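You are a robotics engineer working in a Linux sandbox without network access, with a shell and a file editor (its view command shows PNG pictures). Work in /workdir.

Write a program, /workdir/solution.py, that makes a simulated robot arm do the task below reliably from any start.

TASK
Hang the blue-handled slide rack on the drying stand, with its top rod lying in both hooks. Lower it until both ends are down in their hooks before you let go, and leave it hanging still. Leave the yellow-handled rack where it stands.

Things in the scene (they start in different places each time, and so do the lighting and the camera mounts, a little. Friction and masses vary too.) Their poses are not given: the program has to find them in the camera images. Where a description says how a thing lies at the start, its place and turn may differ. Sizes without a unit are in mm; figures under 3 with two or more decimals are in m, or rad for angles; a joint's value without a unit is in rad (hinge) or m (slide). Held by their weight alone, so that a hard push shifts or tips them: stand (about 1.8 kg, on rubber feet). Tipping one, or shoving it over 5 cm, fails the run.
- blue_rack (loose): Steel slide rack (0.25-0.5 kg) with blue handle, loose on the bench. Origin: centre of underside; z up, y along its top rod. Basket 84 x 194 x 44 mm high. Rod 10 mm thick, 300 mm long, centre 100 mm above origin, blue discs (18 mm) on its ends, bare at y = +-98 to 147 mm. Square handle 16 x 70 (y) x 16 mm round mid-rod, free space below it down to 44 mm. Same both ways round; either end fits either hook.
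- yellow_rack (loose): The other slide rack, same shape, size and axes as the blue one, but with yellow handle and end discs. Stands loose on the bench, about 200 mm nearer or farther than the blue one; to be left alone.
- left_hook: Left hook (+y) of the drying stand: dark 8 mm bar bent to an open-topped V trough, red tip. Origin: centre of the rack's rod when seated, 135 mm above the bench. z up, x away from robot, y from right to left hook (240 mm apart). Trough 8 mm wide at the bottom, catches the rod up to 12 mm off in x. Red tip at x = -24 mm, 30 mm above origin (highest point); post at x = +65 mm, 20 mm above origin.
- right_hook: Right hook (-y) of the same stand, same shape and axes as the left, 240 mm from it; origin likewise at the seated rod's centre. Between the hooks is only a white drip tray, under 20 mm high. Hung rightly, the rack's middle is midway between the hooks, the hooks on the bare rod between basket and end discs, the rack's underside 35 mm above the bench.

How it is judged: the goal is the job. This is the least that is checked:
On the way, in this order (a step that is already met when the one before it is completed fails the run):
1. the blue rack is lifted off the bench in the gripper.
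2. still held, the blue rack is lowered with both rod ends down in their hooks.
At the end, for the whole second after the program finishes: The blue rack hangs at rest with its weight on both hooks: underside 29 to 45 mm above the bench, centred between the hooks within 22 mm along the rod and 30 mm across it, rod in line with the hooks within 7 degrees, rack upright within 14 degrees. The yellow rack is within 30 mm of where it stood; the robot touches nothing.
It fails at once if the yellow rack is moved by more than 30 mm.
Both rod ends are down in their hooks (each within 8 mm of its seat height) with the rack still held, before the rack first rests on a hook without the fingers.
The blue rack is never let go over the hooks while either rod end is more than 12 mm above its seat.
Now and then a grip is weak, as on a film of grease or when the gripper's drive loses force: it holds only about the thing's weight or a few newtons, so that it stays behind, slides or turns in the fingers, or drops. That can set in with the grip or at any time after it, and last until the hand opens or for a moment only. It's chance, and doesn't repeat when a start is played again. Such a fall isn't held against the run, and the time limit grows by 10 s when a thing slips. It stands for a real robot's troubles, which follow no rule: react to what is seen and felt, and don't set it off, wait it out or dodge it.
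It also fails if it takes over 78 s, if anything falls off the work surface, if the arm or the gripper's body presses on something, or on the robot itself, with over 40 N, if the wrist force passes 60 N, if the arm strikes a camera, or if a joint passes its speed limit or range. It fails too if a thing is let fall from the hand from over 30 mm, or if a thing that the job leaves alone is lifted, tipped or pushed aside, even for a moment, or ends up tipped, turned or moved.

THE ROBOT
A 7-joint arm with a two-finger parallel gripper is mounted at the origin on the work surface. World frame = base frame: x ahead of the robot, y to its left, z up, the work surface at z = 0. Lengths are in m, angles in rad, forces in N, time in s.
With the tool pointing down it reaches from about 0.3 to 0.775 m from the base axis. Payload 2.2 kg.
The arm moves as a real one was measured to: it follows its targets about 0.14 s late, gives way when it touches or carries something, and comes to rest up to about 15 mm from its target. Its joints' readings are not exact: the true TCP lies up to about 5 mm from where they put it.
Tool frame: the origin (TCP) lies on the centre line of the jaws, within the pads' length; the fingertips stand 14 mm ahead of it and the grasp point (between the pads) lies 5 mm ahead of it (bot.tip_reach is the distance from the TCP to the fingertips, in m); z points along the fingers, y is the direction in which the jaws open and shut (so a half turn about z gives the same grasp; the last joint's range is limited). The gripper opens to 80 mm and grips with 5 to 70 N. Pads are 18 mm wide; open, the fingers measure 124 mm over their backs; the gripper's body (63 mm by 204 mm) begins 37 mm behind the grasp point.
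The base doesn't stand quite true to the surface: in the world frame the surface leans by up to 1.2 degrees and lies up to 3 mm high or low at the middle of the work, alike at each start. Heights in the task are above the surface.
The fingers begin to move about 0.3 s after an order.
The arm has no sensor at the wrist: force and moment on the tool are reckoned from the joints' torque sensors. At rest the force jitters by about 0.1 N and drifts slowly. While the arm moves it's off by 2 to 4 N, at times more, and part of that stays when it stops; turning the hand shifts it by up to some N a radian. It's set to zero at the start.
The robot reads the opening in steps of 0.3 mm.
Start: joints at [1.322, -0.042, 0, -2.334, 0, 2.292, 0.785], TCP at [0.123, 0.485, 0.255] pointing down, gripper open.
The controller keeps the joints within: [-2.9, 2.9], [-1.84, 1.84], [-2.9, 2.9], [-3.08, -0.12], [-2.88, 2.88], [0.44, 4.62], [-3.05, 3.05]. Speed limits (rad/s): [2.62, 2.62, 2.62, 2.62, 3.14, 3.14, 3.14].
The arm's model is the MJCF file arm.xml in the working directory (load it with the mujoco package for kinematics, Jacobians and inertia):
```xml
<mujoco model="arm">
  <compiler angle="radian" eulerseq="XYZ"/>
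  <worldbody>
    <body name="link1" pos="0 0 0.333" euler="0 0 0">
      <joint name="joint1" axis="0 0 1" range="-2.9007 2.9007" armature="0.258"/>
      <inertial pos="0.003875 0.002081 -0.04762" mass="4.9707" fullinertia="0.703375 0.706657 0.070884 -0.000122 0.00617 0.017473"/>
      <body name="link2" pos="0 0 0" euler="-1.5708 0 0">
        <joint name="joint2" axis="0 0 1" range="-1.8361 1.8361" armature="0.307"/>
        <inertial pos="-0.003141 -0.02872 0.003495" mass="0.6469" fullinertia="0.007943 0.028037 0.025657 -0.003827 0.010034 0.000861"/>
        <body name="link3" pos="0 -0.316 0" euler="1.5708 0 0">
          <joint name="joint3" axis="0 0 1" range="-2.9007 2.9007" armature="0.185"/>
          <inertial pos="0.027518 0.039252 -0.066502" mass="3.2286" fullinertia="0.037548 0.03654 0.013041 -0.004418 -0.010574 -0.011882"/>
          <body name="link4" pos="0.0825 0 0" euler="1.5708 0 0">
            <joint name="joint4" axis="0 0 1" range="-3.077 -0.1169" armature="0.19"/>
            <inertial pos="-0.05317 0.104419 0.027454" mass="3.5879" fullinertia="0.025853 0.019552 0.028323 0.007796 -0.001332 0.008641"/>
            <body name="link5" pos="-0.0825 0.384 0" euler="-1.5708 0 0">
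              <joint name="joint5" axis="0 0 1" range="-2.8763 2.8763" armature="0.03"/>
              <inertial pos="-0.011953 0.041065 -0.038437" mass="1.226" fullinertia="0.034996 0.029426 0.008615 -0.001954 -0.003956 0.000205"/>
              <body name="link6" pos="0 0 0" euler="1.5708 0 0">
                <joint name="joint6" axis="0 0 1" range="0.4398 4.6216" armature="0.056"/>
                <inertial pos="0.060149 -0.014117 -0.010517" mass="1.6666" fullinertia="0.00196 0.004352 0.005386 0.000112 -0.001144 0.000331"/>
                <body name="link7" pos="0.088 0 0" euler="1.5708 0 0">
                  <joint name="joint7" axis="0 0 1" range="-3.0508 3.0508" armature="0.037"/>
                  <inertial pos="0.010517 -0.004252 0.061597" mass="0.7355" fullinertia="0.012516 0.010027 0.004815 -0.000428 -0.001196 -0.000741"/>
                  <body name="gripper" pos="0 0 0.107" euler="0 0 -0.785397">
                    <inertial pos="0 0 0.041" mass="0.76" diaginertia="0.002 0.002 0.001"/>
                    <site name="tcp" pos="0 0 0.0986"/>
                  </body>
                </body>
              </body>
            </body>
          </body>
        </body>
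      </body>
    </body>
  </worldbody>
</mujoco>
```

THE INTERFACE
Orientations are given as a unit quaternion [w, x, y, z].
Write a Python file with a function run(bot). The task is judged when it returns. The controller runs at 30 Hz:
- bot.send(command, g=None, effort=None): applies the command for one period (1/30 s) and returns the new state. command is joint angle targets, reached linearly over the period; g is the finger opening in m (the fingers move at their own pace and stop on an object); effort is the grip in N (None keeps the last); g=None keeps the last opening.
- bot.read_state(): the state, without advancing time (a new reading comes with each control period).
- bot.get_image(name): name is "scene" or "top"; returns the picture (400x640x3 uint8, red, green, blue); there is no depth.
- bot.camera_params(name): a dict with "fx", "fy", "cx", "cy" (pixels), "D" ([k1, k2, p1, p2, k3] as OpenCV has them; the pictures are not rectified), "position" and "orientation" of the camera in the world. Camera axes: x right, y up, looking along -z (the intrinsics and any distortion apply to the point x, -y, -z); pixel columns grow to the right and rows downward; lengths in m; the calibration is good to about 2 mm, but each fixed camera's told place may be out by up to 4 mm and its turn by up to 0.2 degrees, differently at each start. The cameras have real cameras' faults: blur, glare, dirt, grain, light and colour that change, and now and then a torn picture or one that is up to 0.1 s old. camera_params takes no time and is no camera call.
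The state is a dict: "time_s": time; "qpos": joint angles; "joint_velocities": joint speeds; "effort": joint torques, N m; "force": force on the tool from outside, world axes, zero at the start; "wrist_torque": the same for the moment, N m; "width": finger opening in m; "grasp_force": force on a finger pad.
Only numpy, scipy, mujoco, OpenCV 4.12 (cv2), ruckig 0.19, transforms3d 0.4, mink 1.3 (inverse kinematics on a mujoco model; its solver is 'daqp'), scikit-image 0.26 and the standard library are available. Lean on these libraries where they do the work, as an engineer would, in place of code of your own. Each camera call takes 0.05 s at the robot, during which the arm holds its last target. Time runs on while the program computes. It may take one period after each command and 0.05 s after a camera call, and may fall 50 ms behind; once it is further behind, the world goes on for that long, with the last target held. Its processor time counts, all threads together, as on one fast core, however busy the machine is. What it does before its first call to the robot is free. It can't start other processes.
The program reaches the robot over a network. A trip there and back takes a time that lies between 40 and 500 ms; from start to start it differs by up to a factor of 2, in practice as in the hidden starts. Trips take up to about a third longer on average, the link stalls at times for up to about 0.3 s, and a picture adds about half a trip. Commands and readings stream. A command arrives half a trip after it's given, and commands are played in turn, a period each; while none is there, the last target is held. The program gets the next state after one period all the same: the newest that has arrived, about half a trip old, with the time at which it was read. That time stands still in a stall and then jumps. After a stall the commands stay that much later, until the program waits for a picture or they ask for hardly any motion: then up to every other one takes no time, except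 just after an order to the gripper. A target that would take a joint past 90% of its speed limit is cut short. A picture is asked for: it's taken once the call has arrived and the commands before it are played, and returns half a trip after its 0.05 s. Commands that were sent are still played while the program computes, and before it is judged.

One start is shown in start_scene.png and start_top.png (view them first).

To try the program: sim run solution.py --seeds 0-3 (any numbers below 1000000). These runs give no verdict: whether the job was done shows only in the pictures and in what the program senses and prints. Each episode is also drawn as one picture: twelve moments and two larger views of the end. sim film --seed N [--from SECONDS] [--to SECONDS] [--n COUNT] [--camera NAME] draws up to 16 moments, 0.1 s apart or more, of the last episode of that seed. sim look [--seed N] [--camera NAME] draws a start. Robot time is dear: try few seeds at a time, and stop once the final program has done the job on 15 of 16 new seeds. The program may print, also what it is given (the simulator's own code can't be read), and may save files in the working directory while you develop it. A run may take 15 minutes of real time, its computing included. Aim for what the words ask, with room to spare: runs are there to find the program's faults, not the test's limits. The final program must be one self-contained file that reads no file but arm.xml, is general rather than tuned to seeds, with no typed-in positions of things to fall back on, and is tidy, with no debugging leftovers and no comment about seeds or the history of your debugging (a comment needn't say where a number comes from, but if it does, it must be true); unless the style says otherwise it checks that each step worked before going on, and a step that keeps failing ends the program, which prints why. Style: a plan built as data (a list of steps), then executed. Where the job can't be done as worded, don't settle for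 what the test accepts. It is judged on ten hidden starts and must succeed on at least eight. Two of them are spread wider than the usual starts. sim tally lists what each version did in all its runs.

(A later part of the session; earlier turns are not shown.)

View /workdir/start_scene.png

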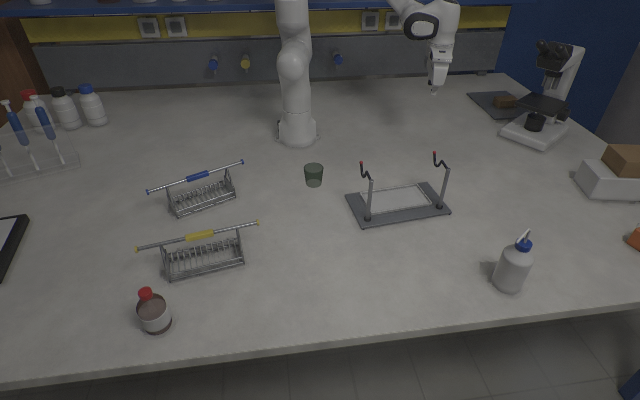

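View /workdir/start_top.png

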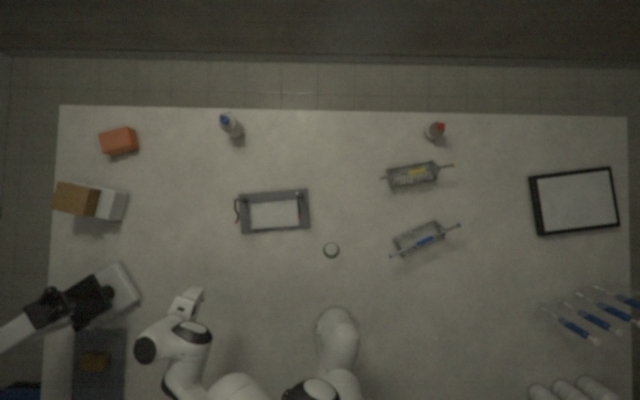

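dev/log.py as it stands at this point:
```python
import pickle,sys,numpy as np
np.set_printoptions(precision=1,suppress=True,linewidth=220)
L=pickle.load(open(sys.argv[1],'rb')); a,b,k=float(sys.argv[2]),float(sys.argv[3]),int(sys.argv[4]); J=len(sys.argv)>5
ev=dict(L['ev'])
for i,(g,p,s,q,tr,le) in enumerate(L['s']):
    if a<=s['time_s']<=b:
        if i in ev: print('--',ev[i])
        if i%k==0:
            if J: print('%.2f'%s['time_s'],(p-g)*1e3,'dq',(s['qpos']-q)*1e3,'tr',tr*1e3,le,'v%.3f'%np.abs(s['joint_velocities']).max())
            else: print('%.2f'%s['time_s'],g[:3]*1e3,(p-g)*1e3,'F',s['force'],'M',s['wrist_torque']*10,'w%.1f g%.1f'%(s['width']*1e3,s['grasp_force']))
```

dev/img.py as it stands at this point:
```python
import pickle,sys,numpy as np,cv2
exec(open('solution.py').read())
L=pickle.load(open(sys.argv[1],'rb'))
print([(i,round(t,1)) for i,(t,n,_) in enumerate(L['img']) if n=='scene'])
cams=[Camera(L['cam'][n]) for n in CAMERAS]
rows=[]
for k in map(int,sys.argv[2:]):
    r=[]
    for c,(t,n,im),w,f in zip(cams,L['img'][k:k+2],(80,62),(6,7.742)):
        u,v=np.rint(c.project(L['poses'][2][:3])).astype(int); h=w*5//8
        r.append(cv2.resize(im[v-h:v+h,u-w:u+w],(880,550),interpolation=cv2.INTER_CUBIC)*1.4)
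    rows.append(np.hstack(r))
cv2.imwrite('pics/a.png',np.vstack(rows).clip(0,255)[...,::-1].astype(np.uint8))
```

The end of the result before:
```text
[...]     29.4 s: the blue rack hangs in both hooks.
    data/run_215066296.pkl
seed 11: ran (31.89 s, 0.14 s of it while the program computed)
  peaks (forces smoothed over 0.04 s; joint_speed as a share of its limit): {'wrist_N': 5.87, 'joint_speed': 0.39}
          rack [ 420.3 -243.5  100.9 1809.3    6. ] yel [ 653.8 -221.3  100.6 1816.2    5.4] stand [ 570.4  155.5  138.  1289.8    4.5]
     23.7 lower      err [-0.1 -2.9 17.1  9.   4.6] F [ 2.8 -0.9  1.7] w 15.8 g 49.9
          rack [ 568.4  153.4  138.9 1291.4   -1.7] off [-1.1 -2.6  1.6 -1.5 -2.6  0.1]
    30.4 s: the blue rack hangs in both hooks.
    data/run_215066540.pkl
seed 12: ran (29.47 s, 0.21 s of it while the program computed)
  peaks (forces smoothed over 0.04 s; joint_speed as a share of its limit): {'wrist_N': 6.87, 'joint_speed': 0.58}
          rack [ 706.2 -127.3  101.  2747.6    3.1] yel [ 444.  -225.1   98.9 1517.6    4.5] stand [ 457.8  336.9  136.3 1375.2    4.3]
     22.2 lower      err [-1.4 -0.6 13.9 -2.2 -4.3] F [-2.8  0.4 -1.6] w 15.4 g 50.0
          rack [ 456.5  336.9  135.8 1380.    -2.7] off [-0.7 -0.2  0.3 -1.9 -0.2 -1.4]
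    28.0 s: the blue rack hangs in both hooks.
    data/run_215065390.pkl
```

```bash
cd /workdir; grep -A22 "^seed 8: ran" data/o1.txt; grep -E "held" data/o1.txt | cut -c1-150; cat > dev/scan.py <<'E'
import pickle,sys,numpy as np
for f in sys.argv[1:]:
    L=pickle.load(open(f,'rb')); ev=L['ev']+[(len(L['s']),'')]
    S=[s[2] for (i,n),(j,_) in zip(ev,ev[1:]) if n in('lift','carry','line up','lower') for s in L['s'][i:j]]
    if S: print(f,'g %.1f..%.1f w %.1f..%.1f'%(min(s['grasp_force'] for s in S),max(s['grasp_force'] for s in S),1e3*min(s['width'] for s in S),1e3*max(s['width'] for s in S)))
E
python dev/scan.py data/run_2149* data/run_2150*; python dev/log.py data/run_215042020.pkl 16.5 22.5 4
```

```text
seed 8: ran (29.65 s, 0.16 s of it while the program computed)
  peaks (forces smoothed over 0.04 s; joint_speed as a share of its limit): {'wrist_N': 4.99, 'joint_speed': 0.44}
  printed:
      2.2 survey     err [ 0. -0. -0.  0. -0.] F [ 0.3  0.  -0.1] w 80.6 g 0.0
          rack [ 395.3 -330.9  100.4  223.8   -7.1] yel [ 657.9 -205.2   98.9 1235.6   -1.8] stand [ 455.6  244.7  135.5 1742.8    2. ]
      6.7 reach      err [ 2.8 -1.8 14.2 -3.2 -2. ] F [-1.4  4.2  1.1] w 52.0 g 0.0
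      9.7 grip       err [ 0.   0.3  0.3  2.8 -1.4] F [-1.3  4.3  1.3] w 15.4 g 50.0
     11.0 lift       err [  3.8  -2.4 -44.5   2.3   3. ] F [-1.6  4.5 -1.3] w 15.4 g 50.0
          held: off [ -4.7   1.4 156.1   0.5   1.3 157.6] in_hand [ -0.2   1.3  -3.8 -10.4  10.5] seen [1 1 1 1]
     15.0 carry      err [ -2.1  -0.3  -9.3 -11.3  -4.1] F [ 2.1  0.7 -3.8] w 15.4 g 50.0
          held: off [ 1.8  0.2 37.7  0.8  0.2 38.3] in_hand [ 0.8  0.9 -3.7 -5.9  9.9] seen [1 1 1 1]
     18.3 line up    err [ 0.3  0.7 -6.1 -0.5  3.3] F [ 1.4  0.9 -3.3] w 15.4 g 50.0
          held: off [-1.5 -0.4 -1.7 -0.5 -0.4 -0. ] in_hand [ -0.8   0.3  -4.5 -13.8  12.8] seen [1 1 0 1]
     21.3 lower      err [ 0.7  0.1 -1.5  3.8  3.9] F [-1.2 -0.2  0.8] w 15.4 g 50.0
     22.3 let go     err [ 1.2  0.3 -1.2  3.7  4.7] F [-0.2 -1.   0.5] w 51.7 g 0.0
     25.6 withdraw   err [ 2.6  5.  -6.3 16.7 -8.7] F [ 0.2  0.2 -0.2] w 52.0 g 0.0
     28.1 confirm    err [ 2.6  5.  -6.3 16.7 -8.7] F [0.  0.4 0. ] w 52.0 g 0.0
          rack [ 454.2  244.   135.2 1738.7   10.9] off [-2.  -0.4 -1.4 -1.  -0.4  0.8]
    28.1 s: the blue rack hangs in both hooks.
    data/run_215042020.pkl
seed 9: ran (33.09 s, 0.24 s of it while the program computed)
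  peaks (forces smoothed over 0.04 s; joint_speed as a share of its limit): {'wrist_N': 6.7, 'joint_speed': 0.41}
  printed:
          held: off [ -3.1  -0.6 156.4  -6.9  -0.7 157.7] in_hand [-0.5  2.1 -0.8 -0.1  9.3] seen [1 1 1 1]
          held: off [ 2.8  0.2 44.4  2.5  0.2 40.6] in_hand [ -0.4   1.2  -1.1   2.4 -11.5] seen [1 1 1 1]
          held: off [-3.  -0.2 -0.   0.3 -0.2  0.6] in_hand [-2.1  1.4 -0.7 -0.4 -8.6] seen [1 1 1 1]
          held: off [ -6.6   1.2 155.6  -8.8   1.2 157.8] in_hand [-3.3  3.4 -2.4 -0.9  9.6] seen [1 1 1 1]
          held: off [ 1.7  1.5 38.4  2.7  1.5 40.2] in_hand [-4.1  3.6 -5.2 -4.6 12.6] seen [1 1 1 1]
          held: off [-4.1 -1.3 -1.4 -1.6 -1.3  0. ] in_hand [ -4.9   3.5  -3.9 -10.   13.2] seen [1 1 0 1]
          held: off [  1.7   6.6 156.3   3.5   6.6 155.5] in_hand [-0.7  3.3 -1.   3.3  9.5] seen [1 1 1 1]
          held: off [ 1.9  0.6 38.3  1.9  0.6 39.3] in_hand [-2.1  2.7 -2.6  1.4  7.6] seen [1 1 1 1]
          held: off [-1.3 -1.1 -0.8 -0.2 -1.1  0.5] in_hand [-1.9  2.3 -0.9 -3.  11.7] seen [1 1 1 1]
          held: off [ -4.7   1.4 156.1   0.5   1.3 157.6] in_hand [ -0.2   1.3  -3.8 -10.4  10.5] seen [1 1 1 1]
          held: off [ 1.8  0.2 37.7  0.8  0.2 38.3] in_hand [ 0.8  0.9 -3.7 -5.9  9.9] seen [1 1 1 1]
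          held: off [-1.5 -0.4 -1.7 -0.5 -0.4 -0. ] in_hand [ -0.8   0.3  -4.5 -13.8  12.8] seen [1 1 0 1]
          held: off [ -0.2   1.7 155.4  -2.9   1.7 156.4] in_hand [ 1.7  2.7 -1.  -7.5  6.2] seen [1 1 0 0]
          held: off [ 1.7  0.1 42.8  4.   0.1 43.1] in_hand [  2.3   2.3  -0.9 -10.5   4.2] seen [1 1 0 0]
          held: off [-0.5  0.4  0.7  1.   0.4  1.8] in_hand [  2.2   2.6  -0.3 -10.5   6.9] seen [1 1 0 0]
          held: off [  5.8   4.1 160.3   1.    4.  155.5] in_hand [-0.8  2.7  0.1 -0.6 -1.2] seen [1 1 1 1]
          held: off [ 0.7  0.5 39.2  2.7  0.5 38.8] in_hand [-1.6  1.2 -0.6 -0.9 -9.2] seen [1 1 0 1]
          held: off [-1.  -0.9  0.4 -1.4 -0.9 -1.3] in_hand [ -2.2   1.5   0.1  -1.1 -12.1] seen [1 1 0 1]
          held: off [ -2.8  -4.4 159.5  -9.1  -4.5 157. ] in_hand [-2.7 -1.  -0.5  7.1 -7.1] seen [1 1 1 1]
          held: off [ 0.9  1.2 42.6  3.   1.2 42.3] in_hand [ -3.7  -1.7  -0.6   6.5 -14. ] seen [1 1 0 1]
          held: off [ 1.3 -2.7  3.7 -0.6 -2.7  1.4] in_hand [ -4.   -1.5   0.9   5.4 -28.1] seen [1 1 0 1]
          held: off [  4.9   3.2 157.    1.8   3.2 152.4] in_hand [ 0.6  1.4 -1.2 -6.1  3.6] seen [1 1 1 0]
          held: off [ 0.1  3.  38.3 -0.1  3.  39.8] in_hand [-1.7  2.1 -3.7 -2.6  0.1] seen [1 1 1 1]
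          held: off [-1.7 -0.5 -0.7 -2.7 -0.5 -2.2] in_hand [-2.5  2.7 -3.1  3.8 -2. ] seen [1 1 1 1]
data/run_214923101.pkl g 50.0..50.0 w 15.4..15.4
data/run_214924034.pkl g 50.0..50.0 w 15.4..15.4
data/run_214924162.pkl g 50.0..50.0 w 15.4..15.4
data/run_214924622.pkl g 50.0..50.0 w 15.4..15.4
data/run_215040811.pkl g 50.0..50.0 w 15.4..15.4
data/run_215041930.pkl g 50.0..50.0 w 15.8..15.8
data/run_215042020.pkl g 50.0..50.0 w 15.4..15.4
data/run_215043247.pkl g 50.0..50.0 w 15.4..15.4
data/run_215065213.pkl g 50.0..50.0 w 15.4..15.4
data/run_215065390.pkl g 50.0..50.0 w 15.4..15.4
data/run_215066296.pkl g 50.0..50.0 w 15.4..15.4
data/run_215066540.pkl g 49.9..50.0 w 15.8..15.8
16.59 [455.8 243.5 188.2] [ 0.   0.9 27.  -1.1  3.6] F [ 2.1  1.4 -2.3] M [-0.2 -0.2  1.1] w15.4 g50.0
16.71 [455.8 243.4 183.9] [ 0.   0.8 21.  -0.8  4.1] F [ 2.5  0.5 -2.4] M [-0.4 -0.3  1.9] w15.4 g50.0
16.87 [455.8 243.4 183.3] [-0.1  0.7  8.7 -0.4  4. ] F [ 1.5  0.3 -2.9] M [-0.2 -0.3  1.1] w15.4 g50.0
16.98 [455.8 243.4 183.3] [-0.1  0.7  1.2 -0.3  3.8] F [ 0.3  0.2 -3.4] M [ 0.2 -0.4  0.1] w15.4 g50.0
17.12 [455.8 243.4 183.3] [ 0.1  0.7 -4.8 -0.4  3.3] F [ 2.2  1.6 -2.9] M [-0.3 -0.3  1.4] w15.4 g50.0
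17.25 [455.8 243.4 183.3] [ 0.2  0.7 -6.2 -0.5  3.1] F [ 1.3  0.8 -3.1] M [-0.1 -0.2  0.8] w15.4 g50.0
17.40 [455.8 243.4 183.3] [ 0.3  0.7 -6.1 -0.5  3.3] F [ 1.5  0.9 -3.4] M [ 0.4 -0.8  1. ] w15.4 g50.0
-- lower
18.31 [455.8 243.4 183.3] [ 0.3  0.7 -6.1 -0.5  3.3] F [ 1.4  0.8 -3.3] M [ 0.3 -0.6  0.8] w15.4 g50.0
18.44 [455.8 243.4 182.4] [ 0.3  0.7 -5.2 -0.4  3.3] F [ 1.5  0.9 -3.3] M [ 0.4 -0.6  0.8] w15.4 g50.0
18.57 [455.7 243.4 178.8] [ 0.4  0.7 -1.6  0.   3.3] F [ 1.4  0.9 -3.3] M [ 0.4 -0.6  0.9] w15.4 g50.0
18.70 [455.6 243.5 174.1] [0.5 0.7 3.1 0.5 3.2] F [ 1.6  0.9 -3.4] M [ 0.3 -0.7  0.8] w15.4 g50.0
18.82 [455.5 243.5 169.4] [0.7 0.7 7.7 1.  3.4] F [ 0.9  1.1 -2.9] M [ 0.3 -0.6  0.2] w15.4 g50.0
18.98 [455.4 243.5 164.8] [ 0.5  0.5 10.   1.5  3.8] F [ 1.5  0.5 -2.6] M [-0.2 -0.4  1. ] w15.4 g50.0
19.10 [455.3 243.6 160.1] [ 0.2  0.2 10.4  2.   3.7] F [ 0.8 -0.2 -1.8] M [-0.6 -0.   0.9] w15.4 g50.0
19.24 [455.2 243.6 155.4] [-0.   0.   9.5  2.5  3.5] F [ 1.3  1.3 -3.1] M [ 0.3 -0.5  0.7] w15.4 g50.0
19.37 [455.  243.6 150.8] [-0.  -0.1  9.3  3.   3.3] F [ 1.6  0.2 -2.3] M [-0.4 -0.2  1.3] w15.4 g50.0
19.48 [454.9 243.7 146.1] [ 0.  -0.1 10.   3.5  3.2] F [ 1.3  1.1 -2.5] M [-0.4 -0.4  0.6] w15.4 g50.0
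19.63 [454.9 243.7 142.3] [ 0.1 -0.1  8.4  3.9  3.2] F [ 0.5  1.2 -2.6] M [-0.1 -0.4  0. ] w15.4 g50.0
19.76 [454.8 243.7 141.2] [ 0.1 -0.1  5.3  4.   3.2] F [ 2.  -0.1 -3.2] M [ 0.3 -0.5  1.6] w15.4 g50.0
19.90 [454.8 243.7 141.2] [ 0.1 -0.1  0.6  4.   3.2] F [ 0.9  0.9 -1.5] M [-1.1  0.1  0.3] w15.4 g50.0
20.02 [454.8 243.7 140.6] [ 0.5 -0.  -1.5  3.8  3.6] F [-0.4 -0.4  0.7] M [-0.2  1.5 -0.3] w15.4 g50.0
20.18 [454.8 243.7 140.6] [ 0.7  0.1 -1.5  3.8  3.9] F [-1.1 -0.1  0.8] M [-0.7  2.  -0.8] w15.4 g50.0
20.29 [454.8 243.7 140.6] [ 0.7  0.1 -1.5  3.8  3.9] F [-0.8  0.1  0.8] M [-0.7  2.  -0.7] w15.4 g50.0
20.43 [454.8 243.7 140.6] [ 0.7  0.1 -1.5  3.8  3.9] F [-1.1 -0.1  0.9] M [-0.6  1.9 -0.7] w15.4 g50.0
21.32 [454.8 243.7 140.6] [ 0.7  0.1 -1.5  3.8  3.9] F [-1.2 -0.2  0.8] M [-0.7  1.9 -0.9] w15.4 g50.0
-- let go
21.44 [454.8 243.7 140.6] [ 0.7  0.1 -1.5  3.8  3.9] F [-1.2 -0.2  0.9] M [-0.7  2.  -0.9] w15.4 g50.0
21.57 [454.8 243.7 140.6] [ 0.7  0.1 -1.5  3.8  3.9] F [-1.  -0.1  0.8] M [-0.6  2.  -0.6] w15.4 g50.0
21.73 [454.8 243.7 140.6] [ 0.7  0.1 -1.5  3.8  3.9] F [-1.2 -0.2  0.8] M [-0.6  1.9 -0.7] w15.4 g50.0
21.83 [454.8 243.7 140.6] [ 0.7  0.1 -1.5  3.8  3.9] F [-1.2 -0.2  0.8] M [-0.7  2.  -0.9] w15.4 g50.0
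21.98 [454.8 243.7 140.6] [ 1.1  0.3 -1.3  3.8  4.5] F [ 0.1 -1.   0.2] M [-0.3 -0.2  0.5] w26.5 g0.0
22.12 [454.8 243.7 140.6] [ 1.2  0.3 -1.2  3.7  4.7] F [-0.1 -1.1  0.6] M [-0.6 -0.1  0.3] w40.3 g0.0
22.22 [454.8 243.7 140.6] [ 1.2  0.3 -1.2  3.8  4.7] F [-0.1 -1.1  0.5] M [-0.6 -0.1  0.3] w49.1 g0.0
-- withdraw
22.39 [454.8 243.7 140.6] [ 1.2  0.3 -1.2  3.7  4.7] F [-0.1 -0.8  0.4] M [-0.5 -0.1  0.3] w52.0 g0.0
```

```bash
cd /workdir; cat > dev/inj.py <<'E'
_armed={'done':False,'n':None}
def HOOK(name,j):
    if name==INJ[0] and not _armed['done']:
        _armed['done']=True; _armed['n']=0
        a=j.arm; real=a.bot
        class P:
            def send(s,q,g=None,e=None):
                _armed['n']+=1
                if INJ[1]*30<=_armed['n']<(INJ[1]+INJ[2])*30: g=0.022
                return real.send(q,g,e)
        a.bot=P()
E
cat > dev/inj.sh <<'E'
# step t dur seed
cd /workdir; (cat dev/logged.py; echo "INJ=('$1',$2,$3)"; cat dev/inj.py) > dev/inj_$4.py; sim run dev/inj_$4.py --seeds $4 > data/inj_$4.txt; echo "=== $*"; grep -E "^seed|peaks|failed|Giving|hangs|shift|pkl|Error|rack \[|Trace|line [0-9]" data/inj_$4.txt
E
sh dev/inj.sh lift 0.4 0.5 13; sh dev/inj.sh carry 0.4 0.5 14; sh dev/inj.sh carry 0.9 0.5 15; sh dev/inj.sh "line up" 1.0 0.5 16
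```

```text
=== lift 0.4 0.5 13
seed 13: ran (53.5 s, 0.2 s of it while the program computed)
  peaks (forces smoothed over 0.04 s; joint_speed as a share of its limit): {'wrist_N': 6.95, 'joint_speed': 0.38}
          rack [ 678.7 -128.3  101.2 1729.6    8.8] yel [ 440.4 -188.5  100.1 1864.6    5.2] stand [ 555.6  163.1  137.5 1423.3    6.6]
    10.1 s: 'carry' failed: the handle has left the fingers
          rack [ 718.6 -123.8  102.7 1717.8   18.5] off [ 238.3 -254.6  -36.2  168.6 -265.   -33.3]
    35.4 s: 'lower' failed: the rod is not down in both hooks
          rack [ 554.   162.1  138.2 1424.8    4.8] off [-1.2 -1.2  0.9 -1.5 -1.2  0.5]
    52.0 s: the blue rack hangs in both hooks.
    data/run_215140940.pkl
seed 13 drawn, picture: /workdir/pics/film_25_13.png
=== carry 0.4 0.5 14
seed 14: ran (51.83 s, 0.23 s of it while the program computed)
  peaks (forces smoothed over 0.04 s; joint_speed as a share of its limit): {'wrist_N': 4.6, 'joint_speed': 0.43}
          rack [ 553.1 -162.7  100.3 1711.     7.7] yel [ 698.6 -263.8   99.5 1562.9    7.1] stand [ 655.6  137.1  137.2 1791.2    6.7]
    12.4 s: 'carry' failed: the handle has left the fingers
    12.5 s: 'put back' failed: the handle has left the fingers
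    12.5 s: 'put back' failed: the handle has left the fingers
          rack [ 620.7  -42.6  111.3 1729.5  101.1] off [ -80.7 -166.8  -37.2  -66.  -168.5  -14.6]
          shift [-30.   0.  15.]
          rack [ 654.3  137.2  137.3 1783.6   10.2] off [-2.2  0.4 -0.3 -0.4  0.4  0.6]
    50.3 s: the blue rack hangs in both hooks.
    data/run_215184895.pkl
seed 14 drawn, picture: /workdir/pics/film_26_14.png
=== carry 0.9 0.5 15
seed 15: ran (47.36 s, 0.17 s of it while the program computed)
  peaks (forces smoothed over 0.04 s; joint_speed as a share of its limit): {'wrist_N': 6.39, 'joint_speed': 0.4}
          rack [ 390.1 -223.2   99.5 1981.4    6. ] yel [ 683.2 -215.1  100.2 1787.     4.7] stand [ 522.6  227.   137.4 1297.3    6.5]
    11.8 s: 'carry' failed: the handle has left the fingers
          rack [ 392.5 -203.3   99.7 1955.5   14.5] off [  64.5 -424.4  -38.6  -82.3 -474.5  -36.7]
          rack [ 521.8  225.8  136.9 1297.4    8.1] off [-0.4 -1.3 -0.6 -0.4 -1.4 -0.2]
    45.9 s: the blue rack hangs in both hooks.
    data/run_215232493.pkl
seed 15 drawn, picture: /workdir/pics/film_27_15.png
=== line up 1.0 0.5 16
seed 16: ran (51.99 s, 0.12 s of it while the program computed)
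  peaks (forces smoothed over 0.04 s; joint_speed as a share of its limit): {'wrist_N': 9.95, 'joint_speed': 0.57}
          rack [ 533.8 -145.7   99.5 2879.4    6.9] yel [ 399.2 -319.1   97.9 1699.2    6. ] stand [ 643.7  137.5  135.  1480.3    4.8]
    15.7 s: 'line up' failed: the handle has left the fingers
    15.8 s: 'put back' failed: the handle has left the fingers
          rack [ 642.3  135.5  135.2 1471.7    9.3] off [-2.2 -2.1 -0.3 -0.2 -2.1  0.8]
          shift [-50.   0.  15.]
    40.2 s: 'lower' failed: the rod is not down in both hooks
    45.4 s: 'lower' failed: the rod is not down in both hooks
    50.5 s: 'lower' failed: the rod is not down in both hooks
    Giving up: 'lower' failed 3 times.
    data/run_215272556.pkl
seed 16 drawn, picture: /workdir/pics/film_28_16.png
```

```bash
cd /workdir; cat data/inj_13.txt data/inj_16.txt | cut -c1-160
```

View /workdir/pics/film_28_16.png

View /workdir/pics/film_26_14.png

```text
seed 13: ran (53.5 s, 0.2 s of it while the program computed)
  peaks (forces smoothed over 0.04 s; joint_speed as a share of its limit): {'wrist_N': 6.95, 'joint_speed': 0.38}
  printed:
      1.7 survey     err [ 0. -0. -0. -0. -0.] F [0.1 0.3 0. ] w 80.6 g 0.0
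          rack [ 678.7 -128.3  101.2 1729.6    8.8] yel [ 440.4 -188.5  100.1 1864.6    5.2] stand [ 555.6  163.1  137.5 1423.3    6.6]
      5.6 reach      err [-1.1  2.4  5.7  4.   0.6] F [ 1.  -0.8  1.3] w 52.0 g 0.0
      8.4 grip       err [ 0.5  0.1 -0.6  0.3  0.7] F [1.5 0.5 1.7] w 15.4 g 50.0
      9.6 lift       err [  3.2  -0.3 -19.3   1.4  -8.3] F [2.2 0.8 2.4] w 22.1 g 0.0
     10.1 carry      err [  6.  -27.4  -2.9  27.4  -7.1] F [ 1.3 -0.2  0.3] w 0.3 g 0.0
    10.1 s: 'carry' failed: the handle has left the fingers
     10.1 put back   err [  6.  -27.4  -2.9  27.4  -7.1] F [ 1.3 -0.2  0.3] w 0.3 g 0.0
     15.9 find again err [  2.2   2.9  -5.2  13.5 -19.5] F [1.2 0.8 0.1] w 52.0 g 0.0
          rack [ 718.6 -123.8  102.7 1717.8   18.5] off [ 238.3 -254.6  -36.2  168.6 -265.   -33.3]
     19.6 reach      err [-0.8  1.2 10.7  4.5  6.6] F [0.6 0.3 0.9] w 52.0 g 0.0
     22.6 grip       err [ 1.7  0.5 -1.2  3.4  3.4] F [0.9 0.7 0.6] w 15.4 g 50.0
     23.9 lift       err [  4.3   1.  -61.8   8.    2.1] F [ 0.9 -0.1 -3.7] w 15.4 g 50.0
          held: off [ -2.9   2.9 143.6  -1.4   1.8 164.2] in_hand [ -4.4   0.5  -2.1 -21.2  85.4] seen [1 1 1 1]
     26.6 carry      err [  2.6   2.1 -14.   15.1   0.7] F [ 1.3  1.8 -4.1] w 15.4 g 50.0
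          held: off [ 3.1  0.9 36.7  2.6  0.9 37.4] in_hand [ -5.3  -0.3  -3.8 -18.8  88.1] seen [1 1 0 1]
     30.6 line up    err [ 3.8  1.3 -5.3 -0.3  0.2] F [ 0.9  0.3 -4.9] w 15.4 g 50.0
          held: off [-5.8  1.2 -5.2 -1.9  1.1 -1.7] in_hand [ -7.1   1.   -5.3 -31.4 102. ] seen [1 1 1 1]
     35.4 lower      err [-1.8  0.4 12.1 -3.9  0.6] F [-2.9  1.6  2.1] w 15.4 g 50.0
    35.4 s: 'lower' failed: the rod is not down in both hooks
          held: off [ 6.7  0.8 48.   2.5  0.8 45.3] in_hand [ -4.7   0.5  -3.2 -12.1  92.3] seen [1 1 1 1]
          held: off [ 3.2 -1.1 48.1 -1.4 -1.1 44.2] in_hand [ -3.8   0.7  -2.4 -11.1  89.9] seen [1 1 1 1]
     40.6 line up    err [ -0.2  -1.3   1.4  18.1 -13.8] F [ 1.1  0.7 -4.8] w 15.4 g 50.0
          held: off [-1.6 -1.1 -0.2 -1.9 -1.1  0.2] in_hand [-3.4 -0.5 -1.8 -9.4 91.7] seen [1 1 1 1]
     45.7 lower      err [-2.3  0.3 15.4 -0.5  0.1] F [ 1.  -0.5 -1.8] w 15.4 g 50.0
     46.6 let go     err [-1.7  0.5 15.6 -0.5  1.7] F [1.3 0.  1.1] w 51.3 g 0.0
     50.2 withdraw   err [  4.2   2.5  -4.9  19.1 -19.8] F [-0.1  1.2  0.1] w 52.0 g 0.0
     52.0 confirm    err [  4.2   2.5  -4.9  19.  -19.7] F [-0.3  1.1  0. ] w 52.0 g 0.0
          rack [ 554.   162.1  138.2 1424.8    4.8] off [-1.2 -1.2  0.9 -1.5 -1.2  0.5]
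    52.0 s: the blue rack hangs in both hooks.
    data/run_215140940.pkl
seed 13 drawn, picture: /workdir/pics/film_25_13.png
1 run
seed 16: ran (51.99 s, 0.12 s of it while the program computed)
  peaks (forces smoothed over 0.04 s; joint_speed as a share of its limit): {'wrist_N': 9.95, 'joint_speed': 0.57}
  printed:
      2.0 survey     err [ 0. -0.  0. -0.  0.] F [0.  0.  0.1] w 80.6 g 0.0
          rack [ 533.8 -145.7   99.5 2879.4    6.9] yel [ 399.2 -319.1   97.9 1699.2    6. ] stand [ 643.7  137.5  135.  1480.3    4.8]
      6.0 reach      err [ 3.9  0.4 11.2  4.3  1.6] F [1.5 2.4 0.4] w 52.0 g 0.0
      9.1 grip       err [-0.4  1.   0.   3.5  0.2] F [ 1.6  1.8 -0. ] w 15.4 g 50.0
     10.3 lift       err [  3.3   0.1 -35.2   3.3  -1.5] F [ 1.7  2.4 -1.9] w 15.4 g 50.0
          held: off [ -3.3  -0.8 158.5  -8.1  -0.8 157.1] in_hand [-1.9  1.2 -1.6  0.8 -3.2] seen [1 1 1 1]
     13.6 carry      err [ -3.8  -1.5 -10.5  19.4  -2.9] F [ 0.2 -1.  -3.6] w 15.4 g 50.0
     15.7 line up    err [ 1.5  0.6 -1.6 -4.6 -2.2] F [-0.4  0.1  0.9] w 12.0 g 0.0
    15.7 s: 'line up' failed: the handle has left the fingers
     15.8 put back   err [ 1.4  0.5 -2.  -5.1 -1.9] F [-0.8 -0.1  0.4] w 5.4 g 0.0
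    15.8 s: 'put back' failed: the handle has left the fingers
     15.8 put back   err [ 1.4  0.5 -2.  -5.1 -1.9] F [-0.8 -0.1  0.4] w 5.4 g 0.0
     22.4 find again err [  1.4   2.8  -4.8  11.4 -18.8] F [-1.1 -0.7  0.4] w 52.0 g 0.0
          rack [ 642.3  135.5  135.2 1471.7    9.3] off [-2.2 -2.1 -0.3 -0.2 -2.1  0.8]
     25.3 reach      err [-2.8  0.3 10.7  0.5 -4.8] F [-0.7 -1.2  1.4] w 52.0 g 0.0
          shift [-50.   0.  15.]
     28.3 grip       err [ 2.5  1.2 -0.7  3.4 -3.3] F [ 0.9 -0.4  0.5] w 15.4 g 50.0
     31.1 lift       err [  2.1  -3.  -40.6  10.9   2.2] F [-1.5 -0.3 -1.9] w 15.4 g 50.0
          held: off [ -6.4   1.1 157.9  -5.    1.1 160.9] in_hand [-2.   0.   1.  -4.2  5.4] seen [1 1 1 1]
     33.4 carry      err [ -3.5   1.6 -11.6  -2.    7.2] F [-0.2 -1.4 -3. ] w 15.4 g 50.0
          held: off [ 1.7  0.6 41.4  1.2  0.6 41. ] in_hand [-2.6  0.2  0.1 -2.8  1.8] seen [1 1 1 1]
     37.7 line up    err [ 2.   0.3 -1.9  0.9  1.8] F [-0.  -1.1 -4.3] w 15.4 g 50.0
          held: off [-0.2 -0.2 28.2 -0.3 -0.2 30.3] in_hand [-3.2  0.5 -0.  -3.7 10.3] seen [1 1 1 1]
     40.2 lower      err [ 0.4 -0.5 21.4  1.   0.6] F [-1.1  0.4  3.8] w 15.4 g 50.0
    40.2 s: 'lower' failed: the rod is not down in both hooks
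          held: off [ 3.3 -0.1 44.1  0.7 -0.1 42.8] in_hand [-2.1  0.7  0.8  3.5  0.1] seen [1 1 1 1]
     42.4 line up    err [ 0.9 -0.4 -1.4  3.9  4.8] F [-0.9 -0.6 -4. ] w 15.4 g 50.0
          held: off [ 1.2 -0.2 27.9 -0.1 -0.2 28.8] in_hand [-3.8  0.9 -0.4 -2.3  8.7] seen [1 1 1 1]
     45.4 lower      err [ 2.1 -0.4 27.6 11.4 -4.5] F [-0.5 -2.   6.9] w 15.4 g 50.0
    45.4 s: 'lower' failed: the rod is not down in both hooks
          held: off [ 1.3 -1.1 44.9  0.3 -1.1 43.6] in_hand [-2.6  0.2  1.   3.2  0.6] seen [1 1 1 1]
     47.6 line up    err [-0.5 -0.4 -1.2 -1.3  2.9] F [ 0.4  0.7 -3. ] w 15.4 g 50.0
          held: off [ 2.9 -0.6 30.   2.4 -0.6 30.3] in_hand [-2.2  0.2  1.4  3.5  5.5] seen [1 1 1 1]
     50.5 lower      err [ 2.2 -0.8 27.7  2.  -3.5] F [-1.8 -1.4  6.8] w 15.4 g 50.0
    50.5 s: 'lower' failed: the rod is not down in both hooks
    Giving up: 'lower' failed 3 times.
    data/run_215272556.pkl
seed 16 drawn, picture: /workdir/pics/film_28_16.png
1 run
```

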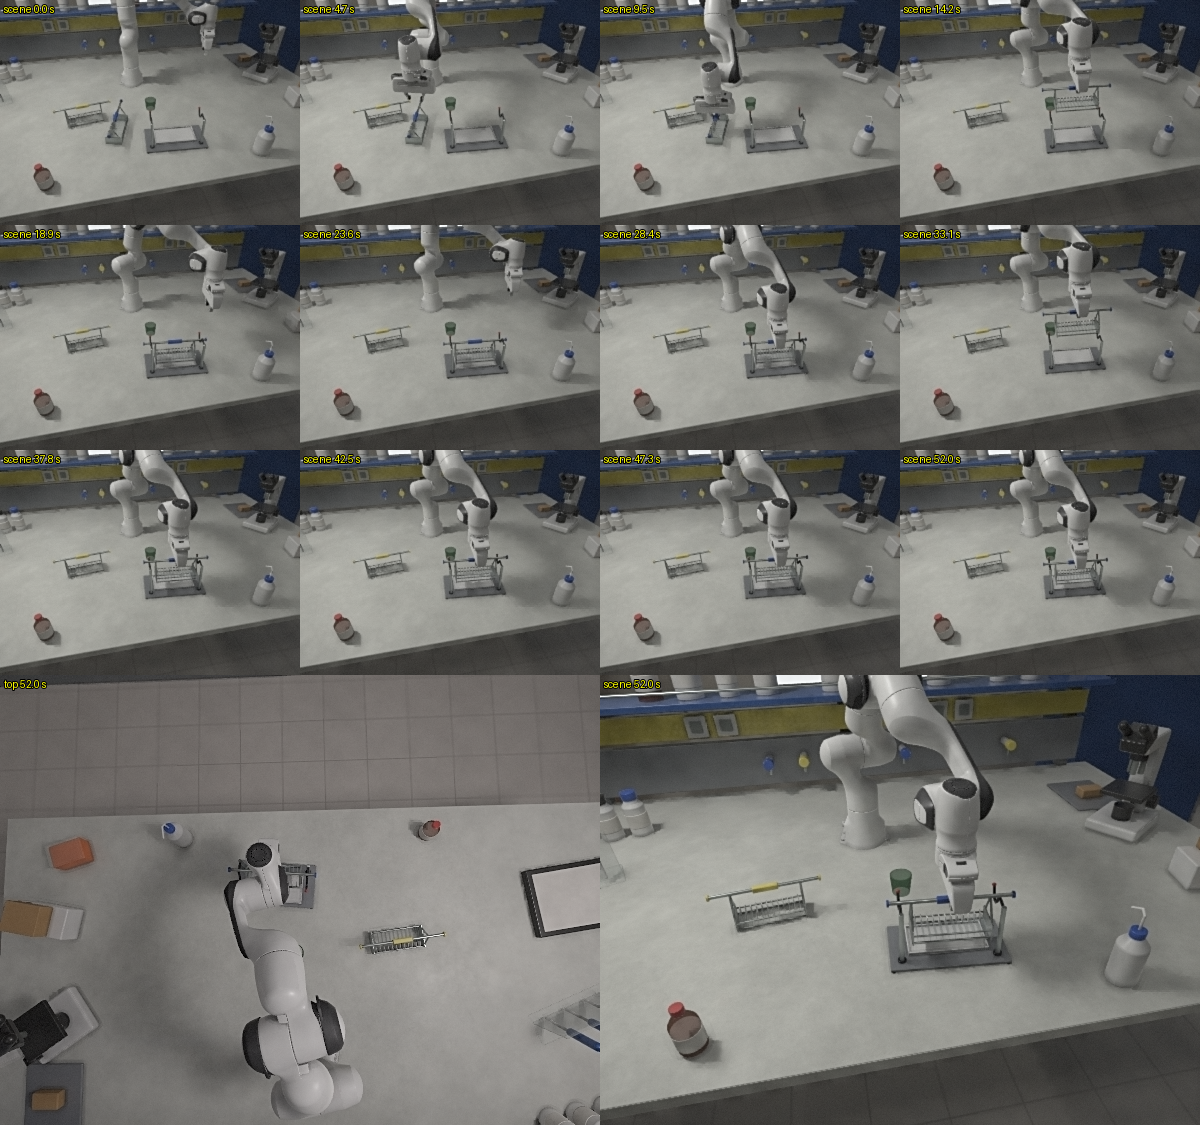

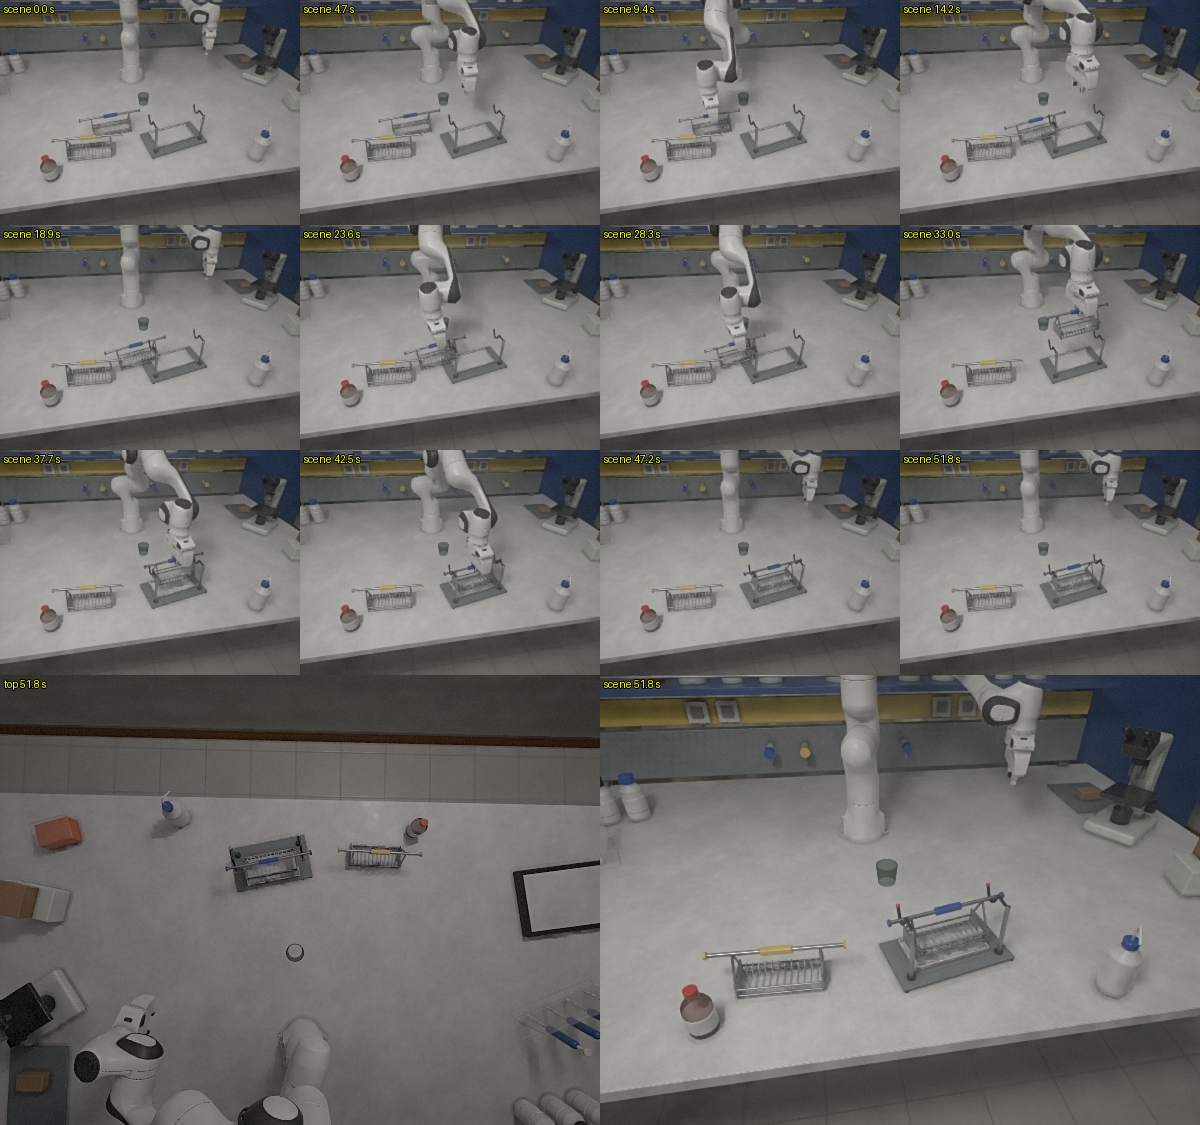

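```bash
cd /workdir; python dev/log.py data/run_215140940.pkl 21.5 25 3; python dev/img.py data/run_215140940.pkl 6 12 16
```

View /workdir/pics/a.png

```text
21.51 [ 718.6 -123.8  102.7] [ 1.6  0.5 -1.1  3.4  3.7] F [1.6 0.5 1.6] M [-2.9 -0.8  2.3] w52.0 g0.0
21.51 [ 718.6 -123.8  102.7] [ 1.6  0.5 -1.1  3.4  3.7] F [1.6 0.5 1.6] M [-2.9 -0.8  2.3] w52.0 g0.0
21.51 [ 718.6 -123.8  102.7] [ 1.6  0.5 -1.1  3.4  3.7] F [1.6 0.5 1.6] M [-2.9 -0.8  2.3] w52.0 g0.0
21.83 [ 718.6 -123.8  102.7] [ 1.6  0.5 -1.1  3.4  3.7] F [1.5 0.3 1.7] M [-2.8 -0.6  2.3] w52.0 g0.0
21.93 [ 718.6 -123.8  102.7] [ 1.6  0.5 -1.1  3.4  3.7] F [1.5 0.4 1.8] M [-2.9 -0.8  2.4] w52.0 g0.0
22.01 [ 718.6 -123.8  102.7] [ 1.6  0.5 -1.1  3.4  3.6] F [1.5 0.4 1.8] M [-2.9 -0.8  2.4] w52.0 g0.0
22.13 [ 718.6 -123.8  102.7] [ 1.6  0.5 -1.1  3.4  3.7] F [1.6 0.4 1.8] M [-2.9 -0.8  2.4] w52.0 g0.0
22.23 [ 718.6 -123.8  102.7] [ 1.6  0.5 -1.1  3.4  3.7] F [1.6 0.4 1.7] M [-3.  -0.8  2.6] w47.9 g0.0
22.32 [ 718.6 -123.8  102.7] [ 1.6  0.5 -1.1  3.4  3.7] F [1.6 0.5 1.9] M [-3.1 -0.7  2.4] w39.7 g0.0
22.43 [ 718.6 -123.8  102.7] [ 1.6  0.5 -1.1  3.4  3.6] F [1.8 0.6 1.9] M [-3.2 -0.9  2.6] w29.0 g0.0
22.51 [ 718.6 -123.8  102.7] [ 1.6  0.5 -1.1  3.4  3.7] F [1.6 0.4 2. ] M [-3.3 -0.9  2.5] w21.4 g0.0
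22.63 [ 718.6 -123.8  102.7] [ 1.7  0.5 -1.2  3.4  3.4] F [1.  0.7 0.5] M [-0.5 -0.5  1.3] w15.4 g50.0
-- lift
22.73 [ 718.6 -123.8  102.9] [ 1.7  0.5 -1.4  3.4  3.4] F [1.1 0.7 0.6] M [-0.6 -0.2  1.5] w15.4 g50.0
22.83 [ 718.6 -123.8  105.9] [ 1.7  0.5 -4.4  3.4  3.4] F [1.2 0.5 0.3] M [-1.3 -1.1  2.3] w15.4 g50.0
22.93 [ 718.6 -123.8  115.3] [  1.7   0.5 -13.7   3.4   3.4] F [1.2 0.4 0.4] M [-1.4 -0.9  2.3] w15.4 g50.0
23.03 [ 718.6 -123.8  131.6] [  1.8   0.5 -30.1   3.4   3.4] F [1.2 0.6 0.2] M [-1.3 -0.6  2.4] w15.4 g50.0
23.07 [ 718.6 -123.8  154.9] [  1.8   0.5 -53.4   3.4   3.4] F [1.2 0.6 0.2] M [-1.3 -0.5  2.4] w15.4 g50.0
23.07 [ 718.6 -123.8  184.5] [  1.8   0.5 -83.    3.4   3.4] F [1.2 0.6 0.2] M [-1.3 -0.5  2.4] w15.4 g50.0
23.31 [ 718.6 -123.8  216.8] [   2.5    0.3 -112.9    3.5    2.4] F [ 1.5  0.1 -4.8] M [-0.4 -0.7  2.3] w15.4 g50.0
23.43 [ 718.6 -123.8  247.5] [   3.7    0.1 -139.1    3.6    0.8] F [ 1.9  0.  -5.6] M [-1.6 -0.8  2.6] w15.4 g50.0
23.52 [ 718.6 -123.8  272.8] [   4.3    0.1 -154.6    3.8    0.7] F [ 1.8 -0.5 -7. ] M [-0.5 -0.2  2.8] w15.4 g50.0
23.62 [ 718.6 -123.8  291.1] [   5.1    0.1 -153.6    4.4    1.4] F [ 1.5 -0.4 -7. ] M [-0.4 -0.2  2.1] w15.4 g50.0
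23.71 [ 718.6 -123.8  302.3] [   6.     0.2 -136.7    5.3    2. ] F [ 1.5 -0.2 -6.2] M [-0.1 -0.6  1.6] w15.4 g50.0
23.71 [ 718.6 -123.8  306.9] [   6.     0.2 -141.2    5.3    2. ] F [ 1.5 -0.2 -6.2] M [-0.1 -0.6  1.6] w15.4 g50.0
23.93 [ 718.6 -123.8  307.5] [  4.3   1.  -61.8   8.    2.1] F [ 0.9 -0.1 -3.7] M [ 0.3 -0.2  1.3] w15.4 g50.0
-- carry
24.03 [ 718.4 -122.8  307.5] [  2.7   0.5 -35.4   9.7   2. ] F [ 0.   0.5 -2.4] M [-0.7  0.   0.2] w15.4 g50.0
24.12 [ 716.6 -116.1  307.5] [  3.3  -6.  -20.   16.    2.4] F [ 1.6 -0.8 -4.8] M [2.6 0.5 2.5] w15.4 g50.0
24.21 [ 712.  -100.   307.5] [  7.6 -21.9 -13.2  29.9   3.1] F [ 1.8  0.2 -3.8] M [0.7 0.2 3. ] w15.4 g50.0
24.32 [703.9 -74.9 307.5] [ 15.5 -47.  -11.6  51.6   4.5] F [ 1.7 -0.8 -4.5] M [-0.7 -0.1  2.3] w15.4 g50.0
24.43 [691.5 -41.4 307.5] [ 27.7 -80.5 -12.   81.5   6.3] F [ 1.3 -0.8 -4.5] M [-1.2 -0.1  1.7] w15.4 g50.0
24.52 [673.8  -1.5 307.5] [  45.4 -119.7  -12.1  117.4    7.9] F [ 1.6 -1.2 -3.8] M [-2.9 -0.5  2.6] w15.4 g50.0
24.61 [651.9  39.4 307.5] [  67.1 -156.3  -13.4  150.3   10.7] F [ 1.  -2.1 -4.6] M [-3.2 -1.   1.1] w15.4 g50.0
24.73 [627.8  77.5 307.5] [  89.2 -174.3  -17.   168.5   15.1] F [ 1.7 -3.3 -4.7] M [-4.5 -1.1  1.6] w15.4 g50.0
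24.81 [604.  109.6 307.5] [ 110.2 -185.2  -18.7  186.4   16.8] F [ 1.9 -1.9 -4.7] M [-4.1 -1.9  1.5] w15.4 g50.0
24.93 [584.  133.4 307.5] [ 120.3 -163.6  -19.2  179.5   17.1] F [ 2.2 -1.5 -5.2] M [-1.8 -2.4  1.3] w15.4 g50.0
[(0, 0.2), (2, 0.8), (4, 1.4), (6, 14.4), (8, 15.0), (10, 15.6), (12, 26.3), (14, 30.3), (16, 35.0), (18, 38.6), (20, 40.2), (22, 45.4), (24, 50.5), (26, 51.1), (28, 51.7)]
```

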